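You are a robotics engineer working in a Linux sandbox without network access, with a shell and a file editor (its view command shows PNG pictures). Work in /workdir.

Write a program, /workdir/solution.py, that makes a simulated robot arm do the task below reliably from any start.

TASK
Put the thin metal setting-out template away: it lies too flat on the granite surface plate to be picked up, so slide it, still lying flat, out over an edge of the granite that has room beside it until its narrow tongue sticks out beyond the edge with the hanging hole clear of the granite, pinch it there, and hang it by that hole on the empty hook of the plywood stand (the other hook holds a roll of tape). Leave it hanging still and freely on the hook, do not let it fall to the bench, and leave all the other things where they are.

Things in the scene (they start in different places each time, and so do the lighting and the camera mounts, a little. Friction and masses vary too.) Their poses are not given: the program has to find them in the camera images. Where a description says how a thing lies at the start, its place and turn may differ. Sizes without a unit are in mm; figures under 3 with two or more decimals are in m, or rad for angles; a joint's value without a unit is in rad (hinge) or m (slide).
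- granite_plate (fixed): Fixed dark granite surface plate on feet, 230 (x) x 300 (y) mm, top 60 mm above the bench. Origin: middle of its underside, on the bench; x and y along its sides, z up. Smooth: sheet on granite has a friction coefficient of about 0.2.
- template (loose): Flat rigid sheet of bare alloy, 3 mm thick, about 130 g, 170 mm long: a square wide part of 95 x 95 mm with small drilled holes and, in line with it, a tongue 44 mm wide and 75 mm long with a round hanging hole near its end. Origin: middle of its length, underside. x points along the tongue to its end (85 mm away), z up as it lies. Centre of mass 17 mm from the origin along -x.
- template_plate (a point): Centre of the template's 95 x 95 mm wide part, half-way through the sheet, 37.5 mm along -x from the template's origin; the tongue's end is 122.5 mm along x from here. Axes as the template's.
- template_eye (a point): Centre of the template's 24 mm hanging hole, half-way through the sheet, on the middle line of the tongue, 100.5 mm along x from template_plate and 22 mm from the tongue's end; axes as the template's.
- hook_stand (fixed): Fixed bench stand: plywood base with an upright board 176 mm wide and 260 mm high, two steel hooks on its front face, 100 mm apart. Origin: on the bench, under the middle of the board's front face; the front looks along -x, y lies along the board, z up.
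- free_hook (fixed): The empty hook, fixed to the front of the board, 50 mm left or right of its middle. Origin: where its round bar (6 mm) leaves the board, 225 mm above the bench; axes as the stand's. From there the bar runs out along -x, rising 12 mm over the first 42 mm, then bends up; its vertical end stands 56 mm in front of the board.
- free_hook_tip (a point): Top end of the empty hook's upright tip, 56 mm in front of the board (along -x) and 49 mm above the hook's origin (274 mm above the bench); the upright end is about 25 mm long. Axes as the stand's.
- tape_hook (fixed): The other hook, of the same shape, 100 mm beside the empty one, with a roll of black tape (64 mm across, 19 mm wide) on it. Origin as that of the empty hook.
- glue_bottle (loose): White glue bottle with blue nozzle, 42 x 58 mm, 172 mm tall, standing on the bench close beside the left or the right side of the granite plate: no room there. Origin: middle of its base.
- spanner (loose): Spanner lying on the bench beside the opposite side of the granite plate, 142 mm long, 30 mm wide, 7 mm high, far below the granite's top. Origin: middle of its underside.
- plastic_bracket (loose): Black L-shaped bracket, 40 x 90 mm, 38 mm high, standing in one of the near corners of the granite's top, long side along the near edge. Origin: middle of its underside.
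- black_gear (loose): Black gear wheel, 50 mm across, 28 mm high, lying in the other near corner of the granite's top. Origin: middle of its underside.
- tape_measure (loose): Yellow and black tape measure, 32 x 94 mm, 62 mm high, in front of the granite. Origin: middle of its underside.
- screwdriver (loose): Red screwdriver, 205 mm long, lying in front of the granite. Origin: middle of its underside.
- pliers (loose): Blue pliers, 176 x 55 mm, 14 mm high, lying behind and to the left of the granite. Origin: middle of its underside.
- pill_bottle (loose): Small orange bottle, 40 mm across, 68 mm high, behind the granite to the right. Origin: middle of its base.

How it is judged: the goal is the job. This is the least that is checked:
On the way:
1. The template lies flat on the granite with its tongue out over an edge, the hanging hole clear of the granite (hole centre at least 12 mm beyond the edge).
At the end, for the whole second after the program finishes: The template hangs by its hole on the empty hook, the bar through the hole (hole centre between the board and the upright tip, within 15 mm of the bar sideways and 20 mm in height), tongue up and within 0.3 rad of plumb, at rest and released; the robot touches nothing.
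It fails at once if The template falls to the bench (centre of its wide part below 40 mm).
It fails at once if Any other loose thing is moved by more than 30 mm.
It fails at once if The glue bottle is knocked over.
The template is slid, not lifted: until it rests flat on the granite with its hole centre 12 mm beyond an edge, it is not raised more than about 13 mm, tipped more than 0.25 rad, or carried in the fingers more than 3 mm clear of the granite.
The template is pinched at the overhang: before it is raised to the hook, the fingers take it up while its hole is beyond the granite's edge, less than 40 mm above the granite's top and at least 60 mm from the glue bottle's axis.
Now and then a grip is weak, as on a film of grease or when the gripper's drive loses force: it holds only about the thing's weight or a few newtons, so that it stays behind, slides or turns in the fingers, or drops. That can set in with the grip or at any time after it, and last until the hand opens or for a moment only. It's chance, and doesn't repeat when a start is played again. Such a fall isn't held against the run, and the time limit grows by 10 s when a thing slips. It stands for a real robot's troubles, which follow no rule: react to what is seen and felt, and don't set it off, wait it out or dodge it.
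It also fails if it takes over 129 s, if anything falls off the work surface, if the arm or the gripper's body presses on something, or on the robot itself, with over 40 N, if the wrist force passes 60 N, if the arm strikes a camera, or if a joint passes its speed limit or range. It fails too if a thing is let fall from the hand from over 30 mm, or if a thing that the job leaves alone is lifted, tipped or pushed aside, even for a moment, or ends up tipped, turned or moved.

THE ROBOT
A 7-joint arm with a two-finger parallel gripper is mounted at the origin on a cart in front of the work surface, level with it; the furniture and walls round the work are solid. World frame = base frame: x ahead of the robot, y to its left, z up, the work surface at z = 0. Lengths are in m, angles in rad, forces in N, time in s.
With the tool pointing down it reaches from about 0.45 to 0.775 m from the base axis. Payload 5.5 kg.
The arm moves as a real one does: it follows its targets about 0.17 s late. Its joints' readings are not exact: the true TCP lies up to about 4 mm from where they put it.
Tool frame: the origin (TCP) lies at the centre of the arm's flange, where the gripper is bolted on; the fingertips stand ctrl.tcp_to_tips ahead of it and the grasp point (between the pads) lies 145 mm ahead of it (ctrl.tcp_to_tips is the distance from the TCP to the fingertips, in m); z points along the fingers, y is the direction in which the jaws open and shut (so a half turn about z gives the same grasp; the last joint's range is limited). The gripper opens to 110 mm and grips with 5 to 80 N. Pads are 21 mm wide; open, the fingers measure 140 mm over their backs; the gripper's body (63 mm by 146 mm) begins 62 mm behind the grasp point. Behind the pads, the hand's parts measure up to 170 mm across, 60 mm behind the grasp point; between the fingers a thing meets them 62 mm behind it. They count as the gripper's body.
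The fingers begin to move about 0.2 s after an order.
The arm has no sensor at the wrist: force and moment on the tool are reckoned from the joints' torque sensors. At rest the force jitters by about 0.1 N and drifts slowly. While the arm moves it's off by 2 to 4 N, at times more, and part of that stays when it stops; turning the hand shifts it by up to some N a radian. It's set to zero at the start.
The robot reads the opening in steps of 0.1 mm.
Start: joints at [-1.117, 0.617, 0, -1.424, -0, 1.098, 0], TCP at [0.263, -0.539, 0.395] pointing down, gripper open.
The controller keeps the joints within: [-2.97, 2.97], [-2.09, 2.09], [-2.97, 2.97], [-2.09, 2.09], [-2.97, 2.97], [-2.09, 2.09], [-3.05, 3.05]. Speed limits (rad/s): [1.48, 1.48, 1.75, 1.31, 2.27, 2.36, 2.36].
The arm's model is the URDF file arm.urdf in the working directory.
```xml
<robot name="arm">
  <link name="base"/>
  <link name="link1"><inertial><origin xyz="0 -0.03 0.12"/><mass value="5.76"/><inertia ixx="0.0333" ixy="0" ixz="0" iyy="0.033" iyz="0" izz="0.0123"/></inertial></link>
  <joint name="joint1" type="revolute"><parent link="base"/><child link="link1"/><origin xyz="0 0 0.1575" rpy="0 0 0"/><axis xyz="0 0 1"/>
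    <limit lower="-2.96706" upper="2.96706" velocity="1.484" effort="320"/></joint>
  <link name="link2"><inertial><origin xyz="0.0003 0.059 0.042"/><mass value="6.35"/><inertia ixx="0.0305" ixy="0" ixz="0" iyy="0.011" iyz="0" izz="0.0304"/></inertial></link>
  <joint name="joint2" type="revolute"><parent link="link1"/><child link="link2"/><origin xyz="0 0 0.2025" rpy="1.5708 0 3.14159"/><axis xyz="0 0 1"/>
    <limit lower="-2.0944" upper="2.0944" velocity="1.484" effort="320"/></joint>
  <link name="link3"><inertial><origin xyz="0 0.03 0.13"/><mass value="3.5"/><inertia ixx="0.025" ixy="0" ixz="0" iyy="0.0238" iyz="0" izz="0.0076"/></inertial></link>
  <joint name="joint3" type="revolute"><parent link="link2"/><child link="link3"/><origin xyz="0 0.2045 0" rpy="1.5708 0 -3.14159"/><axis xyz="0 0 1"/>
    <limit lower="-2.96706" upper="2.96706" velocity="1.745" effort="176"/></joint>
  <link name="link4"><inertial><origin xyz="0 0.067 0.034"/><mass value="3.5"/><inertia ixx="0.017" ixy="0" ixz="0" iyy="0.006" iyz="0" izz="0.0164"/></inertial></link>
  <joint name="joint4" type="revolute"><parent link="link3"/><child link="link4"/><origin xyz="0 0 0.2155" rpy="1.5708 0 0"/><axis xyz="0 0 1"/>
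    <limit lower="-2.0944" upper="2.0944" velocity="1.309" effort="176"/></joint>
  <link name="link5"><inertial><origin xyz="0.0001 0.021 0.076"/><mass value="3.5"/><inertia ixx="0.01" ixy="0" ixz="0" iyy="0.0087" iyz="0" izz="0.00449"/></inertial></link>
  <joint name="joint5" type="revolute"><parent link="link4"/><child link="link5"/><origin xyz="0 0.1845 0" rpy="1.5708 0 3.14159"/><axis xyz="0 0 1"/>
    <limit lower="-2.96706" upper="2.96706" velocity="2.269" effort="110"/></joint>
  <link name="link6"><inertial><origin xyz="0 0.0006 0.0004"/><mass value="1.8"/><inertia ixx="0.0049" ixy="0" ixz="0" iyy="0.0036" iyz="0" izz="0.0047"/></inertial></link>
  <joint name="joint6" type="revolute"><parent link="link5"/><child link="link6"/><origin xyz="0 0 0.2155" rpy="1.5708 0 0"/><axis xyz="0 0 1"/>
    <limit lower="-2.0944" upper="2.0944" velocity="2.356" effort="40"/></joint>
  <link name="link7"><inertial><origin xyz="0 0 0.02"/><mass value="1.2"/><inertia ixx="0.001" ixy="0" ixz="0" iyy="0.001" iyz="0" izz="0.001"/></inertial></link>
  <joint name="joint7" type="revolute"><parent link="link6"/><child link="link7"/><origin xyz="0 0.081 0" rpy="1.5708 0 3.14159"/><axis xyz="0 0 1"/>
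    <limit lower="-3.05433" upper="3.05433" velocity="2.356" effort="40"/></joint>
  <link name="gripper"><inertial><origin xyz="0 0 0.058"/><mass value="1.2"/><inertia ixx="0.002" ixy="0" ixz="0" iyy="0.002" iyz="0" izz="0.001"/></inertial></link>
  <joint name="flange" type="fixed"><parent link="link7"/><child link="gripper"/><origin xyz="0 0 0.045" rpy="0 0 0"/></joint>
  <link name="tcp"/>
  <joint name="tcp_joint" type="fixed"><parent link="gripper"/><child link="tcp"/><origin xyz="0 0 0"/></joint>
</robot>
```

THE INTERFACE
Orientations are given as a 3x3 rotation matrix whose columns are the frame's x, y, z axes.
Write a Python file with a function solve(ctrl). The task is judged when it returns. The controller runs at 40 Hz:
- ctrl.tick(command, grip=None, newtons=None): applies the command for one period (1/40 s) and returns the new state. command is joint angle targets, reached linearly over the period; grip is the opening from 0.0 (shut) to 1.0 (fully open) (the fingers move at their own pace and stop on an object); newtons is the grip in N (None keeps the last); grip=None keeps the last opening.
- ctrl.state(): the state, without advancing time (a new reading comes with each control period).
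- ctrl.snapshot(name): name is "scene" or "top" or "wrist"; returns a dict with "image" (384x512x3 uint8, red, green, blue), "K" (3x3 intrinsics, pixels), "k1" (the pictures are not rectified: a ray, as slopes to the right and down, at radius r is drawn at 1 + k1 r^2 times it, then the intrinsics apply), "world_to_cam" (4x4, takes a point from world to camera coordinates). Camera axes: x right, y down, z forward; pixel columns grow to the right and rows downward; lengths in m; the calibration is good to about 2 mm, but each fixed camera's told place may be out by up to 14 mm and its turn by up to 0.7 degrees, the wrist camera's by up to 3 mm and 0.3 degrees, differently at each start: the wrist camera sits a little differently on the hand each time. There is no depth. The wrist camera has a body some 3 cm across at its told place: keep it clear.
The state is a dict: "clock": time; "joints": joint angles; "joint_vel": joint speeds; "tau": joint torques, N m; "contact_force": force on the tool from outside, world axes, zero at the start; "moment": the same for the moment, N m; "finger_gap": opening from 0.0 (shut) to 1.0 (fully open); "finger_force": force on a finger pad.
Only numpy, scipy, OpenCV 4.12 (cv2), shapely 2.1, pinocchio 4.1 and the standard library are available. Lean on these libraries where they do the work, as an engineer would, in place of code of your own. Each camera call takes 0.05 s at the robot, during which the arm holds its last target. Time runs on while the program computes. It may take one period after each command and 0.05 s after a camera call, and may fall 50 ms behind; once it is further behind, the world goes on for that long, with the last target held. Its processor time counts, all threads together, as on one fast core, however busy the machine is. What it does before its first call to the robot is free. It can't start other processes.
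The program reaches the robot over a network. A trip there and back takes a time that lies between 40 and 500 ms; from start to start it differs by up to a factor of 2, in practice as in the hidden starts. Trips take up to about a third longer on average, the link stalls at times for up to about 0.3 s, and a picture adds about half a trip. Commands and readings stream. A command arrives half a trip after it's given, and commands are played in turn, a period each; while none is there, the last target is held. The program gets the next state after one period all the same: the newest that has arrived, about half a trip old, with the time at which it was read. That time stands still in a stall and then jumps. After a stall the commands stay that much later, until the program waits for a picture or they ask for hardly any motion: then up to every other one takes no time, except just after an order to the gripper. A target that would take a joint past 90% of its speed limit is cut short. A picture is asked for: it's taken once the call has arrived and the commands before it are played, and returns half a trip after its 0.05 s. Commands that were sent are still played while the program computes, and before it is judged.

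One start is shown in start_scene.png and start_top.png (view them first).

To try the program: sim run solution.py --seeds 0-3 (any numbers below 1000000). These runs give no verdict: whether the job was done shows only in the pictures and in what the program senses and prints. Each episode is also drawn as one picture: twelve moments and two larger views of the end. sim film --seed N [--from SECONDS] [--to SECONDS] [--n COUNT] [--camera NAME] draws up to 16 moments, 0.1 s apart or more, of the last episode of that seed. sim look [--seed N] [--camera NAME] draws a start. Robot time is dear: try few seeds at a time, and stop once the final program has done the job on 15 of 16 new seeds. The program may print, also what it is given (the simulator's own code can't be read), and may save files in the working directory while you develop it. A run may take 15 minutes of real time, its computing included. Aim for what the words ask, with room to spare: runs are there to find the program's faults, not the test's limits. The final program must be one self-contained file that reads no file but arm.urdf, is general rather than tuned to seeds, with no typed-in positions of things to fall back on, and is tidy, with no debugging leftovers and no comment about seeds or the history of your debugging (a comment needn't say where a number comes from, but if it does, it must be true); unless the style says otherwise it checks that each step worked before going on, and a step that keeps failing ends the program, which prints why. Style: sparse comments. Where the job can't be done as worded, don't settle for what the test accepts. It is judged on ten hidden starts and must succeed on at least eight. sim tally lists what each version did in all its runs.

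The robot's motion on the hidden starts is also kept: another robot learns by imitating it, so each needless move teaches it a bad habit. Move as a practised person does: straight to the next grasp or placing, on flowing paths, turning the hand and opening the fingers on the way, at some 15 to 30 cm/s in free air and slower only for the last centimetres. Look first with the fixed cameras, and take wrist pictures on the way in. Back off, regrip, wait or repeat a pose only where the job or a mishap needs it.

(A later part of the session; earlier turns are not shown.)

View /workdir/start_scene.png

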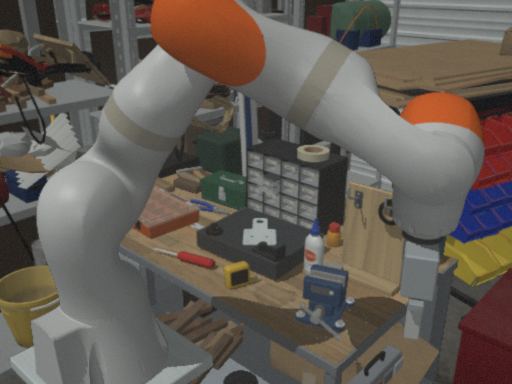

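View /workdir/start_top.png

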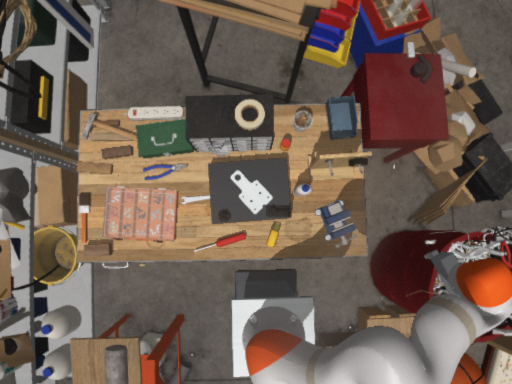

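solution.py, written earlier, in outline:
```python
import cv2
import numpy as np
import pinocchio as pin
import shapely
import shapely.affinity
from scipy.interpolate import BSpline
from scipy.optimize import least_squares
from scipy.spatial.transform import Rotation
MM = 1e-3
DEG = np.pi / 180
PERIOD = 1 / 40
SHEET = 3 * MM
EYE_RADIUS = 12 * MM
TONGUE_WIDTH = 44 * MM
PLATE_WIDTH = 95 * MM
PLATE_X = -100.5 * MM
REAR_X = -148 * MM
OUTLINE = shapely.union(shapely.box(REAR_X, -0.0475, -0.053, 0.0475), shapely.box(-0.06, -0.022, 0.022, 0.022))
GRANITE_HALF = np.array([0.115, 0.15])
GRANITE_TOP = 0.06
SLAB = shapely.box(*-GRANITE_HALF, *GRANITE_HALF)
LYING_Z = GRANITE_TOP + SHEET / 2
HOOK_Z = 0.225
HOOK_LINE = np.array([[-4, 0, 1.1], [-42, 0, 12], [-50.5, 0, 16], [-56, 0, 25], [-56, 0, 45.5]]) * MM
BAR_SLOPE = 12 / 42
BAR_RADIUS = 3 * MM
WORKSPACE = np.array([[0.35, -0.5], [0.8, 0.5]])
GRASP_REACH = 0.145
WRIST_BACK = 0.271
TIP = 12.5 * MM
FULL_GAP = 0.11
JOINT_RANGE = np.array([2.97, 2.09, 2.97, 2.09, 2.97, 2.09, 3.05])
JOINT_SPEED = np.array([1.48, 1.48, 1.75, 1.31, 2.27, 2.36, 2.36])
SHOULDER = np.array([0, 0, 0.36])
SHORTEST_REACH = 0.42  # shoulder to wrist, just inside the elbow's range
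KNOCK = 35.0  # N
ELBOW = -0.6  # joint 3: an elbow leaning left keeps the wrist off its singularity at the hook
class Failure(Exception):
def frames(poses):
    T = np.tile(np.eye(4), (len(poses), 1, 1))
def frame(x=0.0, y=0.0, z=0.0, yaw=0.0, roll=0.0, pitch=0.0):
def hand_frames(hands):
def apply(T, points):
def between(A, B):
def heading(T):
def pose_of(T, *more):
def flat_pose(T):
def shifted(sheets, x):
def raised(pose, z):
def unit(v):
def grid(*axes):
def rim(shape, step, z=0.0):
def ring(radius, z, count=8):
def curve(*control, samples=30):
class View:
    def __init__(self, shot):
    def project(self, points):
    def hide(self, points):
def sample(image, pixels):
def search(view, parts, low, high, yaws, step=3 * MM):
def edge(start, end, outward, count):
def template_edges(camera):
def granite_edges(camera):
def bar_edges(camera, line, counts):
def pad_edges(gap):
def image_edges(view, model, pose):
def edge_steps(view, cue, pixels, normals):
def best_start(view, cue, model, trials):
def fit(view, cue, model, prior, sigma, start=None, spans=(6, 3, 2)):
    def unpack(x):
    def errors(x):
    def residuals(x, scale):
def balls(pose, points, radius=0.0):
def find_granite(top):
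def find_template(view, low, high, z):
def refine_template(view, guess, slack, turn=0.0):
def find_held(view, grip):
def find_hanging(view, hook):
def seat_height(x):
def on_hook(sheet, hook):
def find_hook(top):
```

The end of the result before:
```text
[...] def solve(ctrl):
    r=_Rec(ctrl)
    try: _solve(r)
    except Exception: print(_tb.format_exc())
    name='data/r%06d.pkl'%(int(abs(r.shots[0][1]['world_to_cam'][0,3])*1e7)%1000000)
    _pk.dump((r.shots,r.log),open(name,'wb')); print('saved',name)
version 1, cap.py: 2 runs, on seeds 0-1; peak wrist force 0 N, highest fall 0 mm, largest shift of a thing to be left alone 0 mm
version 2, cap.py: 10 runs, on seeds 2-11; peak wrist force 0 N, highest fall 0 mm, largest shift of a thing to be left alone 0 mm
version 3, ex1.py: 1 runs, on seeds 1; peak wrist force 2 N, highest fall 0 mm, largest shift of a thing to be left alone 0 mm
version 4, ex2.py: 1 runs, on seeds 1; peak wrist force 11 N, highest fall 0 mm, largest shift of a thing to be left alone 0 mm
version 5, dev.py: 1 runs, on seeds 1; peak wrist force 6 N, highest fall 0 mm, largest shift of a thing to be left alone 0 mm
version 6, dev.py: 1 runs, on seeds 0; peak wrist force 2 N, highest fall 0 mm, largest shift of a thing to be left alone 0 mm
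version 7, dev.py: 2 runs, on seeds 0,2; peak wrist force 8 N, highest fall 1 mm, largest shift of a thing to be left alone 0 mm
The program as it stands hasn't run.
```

```bash
cd /workdir && cat rep.py t15.py; time sim look --seed 200 --camera top; ls -la pics | tail -5; python -c "
import pickle,numpy as np
np.set_printoptions(precision=3,suppress=True)
for i in range(12):
    d=pickle.load(open(f'data/cap{i}.pkl','rb'))
    print(type(d), list(d.keys()) if isinstance(d,dict) else len(d)); break
"
```

```text
from solution import *
import util
np.set_printoptions(precision=2,suppress=True,linewidth=190)
class Replay:
    def __init__(s,name):
        s.shots,s.log=util.load(name); s.i=1
        s.arm=Arm(s); s.arm.calibrate_camera()
    def state(s): return s.shots[s.i][2]
    def snapshot(s,n): return s.shots[s.i][1]
    def view(s,i):
        s.i=i; v=s.arm.look(0); v.image=s.shots[i][1]['image']; return v
def draw(v,model,pose,f=3,im=None):
    if im is None: im=cv2.resize(v.image,None,fx=f,fy=f,interpolation=cv2.INTER_CUBIC)
    _,px,n=image_edges(v,model,pose)
    for u in (px+.5)*f-.5: cv2.circle(im,tuple(u.round().astype(int)),1,(255,0,255),-1)
    return im
from mc import *
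names=['fL','fR','body','cam','l7','wrist']
for seed in (69,73,81,97,101,110,123,124,134,163,170,174,197,217,220,236,259,274,362):
    sc,sheet=layout(np.random.default_rng(seed)); ob=sc.obstacles(); n=len(sc.clutter)
    groups=dict(corner=sc.clutter[7:-1-len(sc.V)],vice=sc.V,board=ob[n:n+144],hook2=ob[n+144:n+153],tape=ob[n+153:n+165],wall=ob[n+165:-9],hook=ob[-9:])
    x,skew=grid(np.arange(-0.03,0.066,0.005),np.arange(-0.3,0.76,0.15)).T; side=-1; zero=0*x
    plates=np.c_[apply(sc.granite,np.c_[x,zero,zero+LYING_Z]),heading(sc.granite)+side*(np.pi/2+skew),zero,zero]; sheets=shifted(plates,-PLATE_X)
    sheets[:,:3]+=np.outer(0.008-finger_room(sc,sheets),side*sc.granite[:3,1]); cs=sheet_clearance(sheets,ob); sk=hand_clearance(skim_grip(-.072).hands(sheets),.105,ob)
    print(seed,end=' ')
    for lean in (-10,0,20):
        room=np.minimum(cs,pinch_room(sc,sheets,lean*DEG)); i=room.argmax(); h=pinch_grip(lean*DEG).hands(sheets[i]); H=hand_frames(h)
        L=[(clearance(H,hand_solids(.058)[j:j+1],o)[0],names[j],gn) for j in range(6) for gn,o in groups.items()]+[(cs[i],'T','')]
        print(f'| {lean}: {room[i]*1e3:.0f} skim {sk[i]*1e3:.0f} x{x[i]*1e3:.0f} s{skew[i]:.2f}',' '.join(f'{a*1e3:.0f}{b}-{c}' for a,b,c in sorted(L)[:2]),end=' ')
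    print()
picture: /workdir/pics/look_6.png
-rw-r--r-- 1 agent agent  286059 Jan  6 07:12 look_4.png
-rw-r--r-- 1 agent agent  309608 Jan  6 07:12 look_5.png
-rw-r--r-- 1 agent agent  313363 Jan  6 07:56 look_6.png
-rw-r--r-- 1 agent agent  821302 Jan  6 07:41 part_0_1.png
-rw-r--r-- 1 agent agent  566952 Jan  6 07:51 part_1_0.png
<class 'dict'> ['scene', 'top', 'wrist', 'state']

real	0m12.661s
user	0m0.040s
sys	0m0.004s
```

```bash
cd /workdir && mkdir -p looks && cp pics/look_6.png looks/200.png && python -c "
import pickle,numpy as np,cv2
np.set_printoptions(precision=3,suppress=True,linewidth=200)
print(cv2.imread('looks/200.png').shape)
for i in range(12):
    d=pickle.load(open(f'data/cap{i}.pkl','rb'))['top']
    T=np.linalg.inv(d['world_to_cam']); print(T[:3,3],T[:3,2],T[:3,0],d['K'][0,0].round(1),round(d['k1'],3))
"
for s in $(seq 201 240); do p=$(sim look --seed $s --camera top | awk '{print $2}'); cp $p looks/$s.png; done; ls looks | wc -l
```

```text
(384, 512, 3)
[0.458 0.068 1.477] [ 0.045 -0.001 -0.999] [-0.019 -1.     0.   ] 386.1 -0.105
[0.468 0.076 1.488] [ 0.069 -0.001 -0.998] [-0.003 -1.     0.001] 386.1 -0.105
[0.451 0.057 1.515] [ 0.071  0.005 -0.997] [-0.031 -1.    -0.007] 386.1 -0.105
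[0.466 0.057 1.508] [ 0.053 -0.002 -0.999] [-0.012 -1.     0.001] 386.1 -0.105
[0.462 0.065 1.47 ] [ 0.071 -0.008 -0.997] [-0.038 -0.999  0.005] 386.1 -0.105
[0.439 0.064 1.503] [ 0.079 -0.004 -0.997] [-0.025 -1.     0.002] 386.1 -0.105
[0.443 0.047 1.509] [ 0.067  0.001 -0.998] [ 0.027 -1.     0.001] 386.1 -0.105
[0.458 0.073 1.476] [ 0.059 -0.027 -0.998] [-0.012 -1.     0.027] 386.1 -0.105
[0.438 0.066 1.502] [ 0.084 -0.016 -0.996] [-0.032 -0.999  0.013] 386.1 -0.105
[0.442 0.063 1.505] [ 0.084  0.012 -0.996] [ 0.007 -1.    -0.012] 386.1 -0.105
[0.452 0.055 1.509] [ 0.063 -0.009 -0.998] [-0.031 -0.999  0.007] 386.1 -0.105
[0.436 0.062 1.478] [ 0.086  0.001 -0.996] [ 0.012 -1.     0.   ] 386.1 -0.105
41
```

```bash
cd /workdir && cat > real.py <<'EOF'
import solution,pickle,glob,cv2
from solution import *
np.set_printoptions(precision=3,suppress=True,linewidth=200)
caps=[pickle.load(open(f'data/cap{i}.pkl','rb'))['top'] for i in range(12)]
mean=np.mean([np.linalg.inv(c['world_to_cam']) for c in caps],0); mean[:3,:3]=Rotation.from_matrix(mean[:3,:3]).as_matrix()
shots={f'c{i}':c for i,c in enumerate(caps)}
for f in sorted(glob.glob('looks/*.png')):
    shots[f[6:9]]=dict(image=cv2.imread(f)[...,::-1].copy(),K=caps[0]['K'],k1=caps[0]['k1'],world_to_cam=np.linalg.inv(mean))
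out={}
for k,s in shots.items():
    rec=[]; solution.report=lambda *a:rec.append(a)
    try:
        top=View(s); sc=Scene(top); seen=find_template(top,sc.granite[:2,3]-.1,sc.granite[:2,3]+.1,LYING_Z)
        v=[r for r in rec if r[0]=='vice'][0]; ch=frame(*(np.array([.504,-.224])-v[2][:2])); sc.correct(ch); seen=ch@seen
        out[k]=sc,flat_pose(seen)
        print(k,'vice %.2f'%v[1],v[2][[0,1,3]],'G',flat_pose(sc.granite)[[0,1,3]],'stand',flat_pose(sc.hook@frame(0,-sc.hook_side*.05))[[0,1,3]],sc.hook_side,'free',sc.free_side,'T',flat_pose(between(sc.granite,seen@frame(PLATE_X)))[[0,1,3]])
    except Exception as e: print(k,'FAIL',repr(e))
pickle.dump(out,open('data/real.pk','wb'))
EOF
python real.py
```

```text
c0 vice 2.14 [ 0.495 -0.206  0.368] G [0.518 0.101 0.109] stand [ 0.677 -0.206 -0.06 ] 1 free -1 T [-0.036 -0.    -0.138]
c1 vice 2.22 [ 0.507 -0.225  0.368] G [ 0.561  0.069 -0.126] stand [ 0.615 -0.254  0.06 ] 1 free 1 T [-0.021  0.014  0.344]
c2 vice 2.20 [ 0.513 -0.223  0.368] G [0.527 0.032 0.094] stand [ 0.679 -0.28  -0.04 ] -1 free -1 T [-0.011 -0.007  0.714]
c3 vice 2.21 [ 0.505 -0.242  0.338] G [ 0.562  0.108 -0.072] stand [ 0.64  -0.199  0.12 ] -1 free -1 T [-0.041  0.011  0.101]
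c4 vice 2.14 [ 0.49  -0.217  0.368] G [ 0.54   0.093 -0.111] stand [ 0.631 -0.212  0.   ] 1 free -1 T [-0.025  0.01  -0.489]
c5 vice 2.14 [ 0.501 -0.225  0.308] G [0.532 0.064 0.033] stand [ 0.658 -0.232  0.   ] 1 free -1 T [-0.026 -0.011  0.212]
c6 vice 1.92 [ 0.505 -0.235  0.338] G [ 0.553  0.064 -0.006] stand [ 0.664 -0.225  0.06 ] -1 free 1 T [-0.033 -0.005  0.197]
c7 vice 2.19 [ 0.508 -0.225  0.368] G [ 0.567  0.072 -0.06 ] stand [ 0.642 -0.265  0.06 ] 1 free 1 T [-0.034  0.005  0.483]
c8 vice 2.18 [ 0.503 -0.232  0.368] G [ 0.563  0.086 -0.031] stand [ 0.681 -0.231 -0.06 ] -1 free -1 T [-0.026 -0.01   0.482]
c9 vice 2.20 [ 0.517 -0.22   0.338] G [0.541 0.089 0.06 ] stand [ 0.673 -0.265  0.12 ] 1 free -1 T [-0.018  0.003  0.629]
c10 vice 2.10 [ 0.502 -0.219  0.368] G [ 0.554  0.073 -0.088] stand [ 0.656 -0.269 -0.02 ] 1 free 1 T [-0.027 -0.041  0.513]
c11 vice 2.21 [ 0.488 -0.227  0.338] G [0.52  0.085 0.063] stand [ 0.668 -0.268  0.   ] 1 free -1 T [-0.018 -0.005 -0.086]
200 vice 2.20 [ 0.471 -0.215  0.338] G [ 0.56   0.091 -0.052] stand [ 0.671 -0.191  0.02 ] -1 free 1 T [-0.035 -0.013  0.433]
201 vice 2.11 [ 0.471 -0.208  0.278] G [ 0.566  0.035 -0.019] stand [ 0.646 -0.278 -0.06 ] 1 free -1 T [-0.026 -0.002  0.063]
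202 vice 2.20 [ 0.495 -0.207  0.338] G [0.56  0.077 0.019] stand [ 0.679 -0.269  0.08 ] -1 free -1 T [-0.011 -0.006  0.732]
203 vice 2.21 [ 0.501 -0.217  0.368] G [ 0.559  0.079 -0.135] stand [ 0.683 -0.251  0.08 ] 1 free -1 T [-0.022  0.03  -0.375]
204 vice 2.27 [ 0.498 -0.225  0.368] G [ 0.573  0.056 -0.047] stand [ 0.68  -0.259  0.   ] -1 free -1 T [-0.016 -0.051  0.602]
205 vice 2.27 [ 0.512 -0.244  0.368] G [ 0.559  0.078 -0.078] stand [ 0.646 -0.233 -0.02 ] -1 free -1 T [-0.028 -0.    -0.607]
206 vice 1.99 [ 0.486 -0.205  0.338] G [0.525 0.105 0.09 ] stand [ 0.669 -0.225 -0.06 ] 1 free -1 T [-0.03  -0.009 -0.315]
207 vice 2.20 [ 0.488 -0.237  0.398] G [0.551 0.082 0.019] stand [ 0.646 -0.255 -0.04 ] 1 free -1 T [-0.019  0.011 -0.322]
208 vice 2.10 [ 0.512 -0.225  0.338] G [ 0.543  0.056 -0.013] stand [ 0.674 -0.268  0.04 ] 1 free -1 T [-0.012 -0.005  0.665]
209 vice 2.23 [ 0.476 -0.247  0.338] G [ 0.548  0.115 -0.091] stand [ 0.622 -0.185  0.02 ] 1 free -1 T [-0.037 -0.012  0.566]
210 vice 2.14 [ 0.513 -0.207  0.338] G [0.56  0.089 0.03 ] stand [ 0.666 -0.22   0.12 ] 1 free -1 T [-0.046  0.006 -0.057]
211 vice 2.13 [ 0.491 -0.217  0.338] G [ 0.562  0.005 -0.113] stand [ 0.661 -0.275 -0.06 ] 1 free 1 T [-0.031  0.015 -0.144]
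212 FAIL Failure('the glue bottle is not to be seen from above')
213 vice 2.11 [ 0.505 -0.247  0.338] G [ 0.563  0.062 -0.011] stand [ 0.648 -0.245 -0.08 ] -1 free -1 T [-0.028 -0.02   0.601]
214 vice 2.03 [ 0.487 -0.247  0.368] G [ 0.562  0.092 -0.051] stand [ 0.642 -0.214 -0.1  ] -1 free -1 T [-0.037  0.     0.54 ]
215 vice 2.17 [ 0.512 -0.209  0.368] G [ 0.571  0.009 -0.056] stand [ 0.68 -0.28  0.1 ] 1 free -1 T [-0.033  0.007  0.123]
216 vice 2.18 [ 0.51  -0.246  0.278] G [ 0.556  0.105 -0.137] stand [ 0.647 -0.193 -0.14 ] 1 free -1 T [-0.017 -0.011  0.413]
217 vice 1.53 [ 0.516 -0.209  0.338] G [0.575 0.051 0.012] stand [ 0.67  -0.238 -0.02 ] 1 free 1 T [-0.035 -0.003 -0.48 ]
218 vice 2.20 [ 0.51  -0.225  0.338] G [0.545 0.077 0.029] stand [ 0.675 -0.282 -0.12 ] -1 free -1 T [-0.041  0.002 -0.479]
219 vice 1.95 [ 0.508 -0.21   0.338] G [0.566 0.035 0.08 ] stand [ 0.664 -0.273 -0.1  ] 1 free -1 T [-0.021 -0.001 -0.397]
220 vice 1.92 [ 0.498 -0.232  0.338] G [ 0.548  0.066 -0.084] stand [ 0.659 -0.231  0.1  ] 1 free -1 T [-0.01  -0.031  0.617]
221 vice 2.01 [ 0.502 -0.207  0.368] G [ 0.544  0.018 -0.003] stand [ 0.656 -0.262 -0.02 ] 1 free 1 T [-0.032 -0.042  0.515]
222 vice 1.95 [ 0.497 -0.215  0.368] G [0.535 0.08  0.085] stand [ 0.677 -0.207  0.04 ] -1 free -1 T [-0.019 -0.026  0.047]
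223 vice 2.21 [ 0.491 -0.23   0.368] G [ 0.556  0.084 -0.046] stand [ 0.631 -0.252  0.04 ] -1 free -1 T [-0.025 -0.026  0.222]
224 vice 2.03 [ 0.488 -0.245  0.338] G [ 0.558  0.089 -0.1  ] stand [ 0.657 -0.209  0.04 ] -1 free -1 T [-0.015 -0.014  0.64 ]
225 vice 2.16 [ 0.49  -0.23   0.368] G [ 0.559  0.092 -0.078] stand [ 0.636 -0.244 -0.08 ] 1 free 1 T [-0.025  0.012  0.346]
226 FAIL Failure('the glue bottle is not to be seen from above')
227 vice 2.11 [ 0.487 -0.209  0.368] G [0.554 0.112 0.059] stand [ 0.683 -0.239  0.08 ] -1 free -1 T [-0.021  0.008  0.066]
228 vice 2.14 [ 0.495 -0.243  0.338] G [ 0.572  0.093 -0.084] stand [ 0.647 -0.227 -0.02 ] -1 free -1 T [-0.016 -0.034  0.693]
229 vice 2.16 [ 0.501 -0.237  0.368] G [ 0.554  0.063 -0.041] stand [ 0.681 -0.214  0.1  ] 1 free -1 T [-0.027  0.002 -0.227]
230 vice 2.22 [ 0.505 -0.223  0.308] G [ 0.567  0.089 -0.041] stand [ 0.669 -0.267  0.04 ] 1 free -1 T [-0.024 -0.014  0.313]
231 vice 2.07 [ 0.486 -0.217  0.368] G [0.538 0.082 0.076] stand [ 0.655 -0.227  0.   ] 1 free 1 T [-0.041  0.005  0.291]
232 vice 2.15 [ 0.488 -0.23   0.278] G [ 0.577 -0.004 -0.018] stand [ 0.666 -0.271  0.06 ] -1 free -1 T [-0.033  0.034 -0.657]
233 vice 2.29 [ 0.501 -0.253  0.368] G [ 0.541  0.099 -0.095] stand [ 0.651 -0.216  0.18 ] 1 free -1 T [-0.025  0.032 -0.218]
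234 vice 2.28 [ 0.498 -0.225  0.368] G [ 0.556  0.062 -0.04 ] stand [ 0.643 -0.228 -0.02 ] 1 free -1 T [-0.028  0.033 -0.486]
235 vice 2.12 [ 0.477 -0.207  0.338] G [ 0.57   0.095 -0.134] stand [ 0.652 -0.193 -0.08 ] 1 free -1 T [-0.02  -0.    -0.211]
236 vice 2.17 [ 0.49  -0.227  0.368] G [0.538 0.09  0.07 ] stand [ 0.676 -0.265 -0.06 ] 1 free -1 T [-0.034  0.001  0.131]
237 vice 2.25 [ 0.477 -0.209  0.368] G [0.572 0.029 0.054] stand [ 0.685 -0.273 -0.12 ] -1 free -1 T [-0.036  0.001  0.18 ]
238 vice 2.29 [ 0.477 -0.209  0.368] G [0.572 0.034 0.008] stand [ 0.684 -0.277 -0.12 ] -1 free -1 T [-0.021  0.018 -0.231]
239 vice 2.18 [ 0.489 -0.216  0.278] G [0.565 0.045 0.009] stand [ 0.678 -0.278  0.   ] -1 free -1 T [-0.018  0.023  0.126]
240 vice 2.27 [ 0.523 -0.249  0.368] G [0.56  0.068 0.01 ] stand [ 0.677 -0.235 -0.08 ] 1 free -1 T [-0.02  -0.006 -0.21 ]
```

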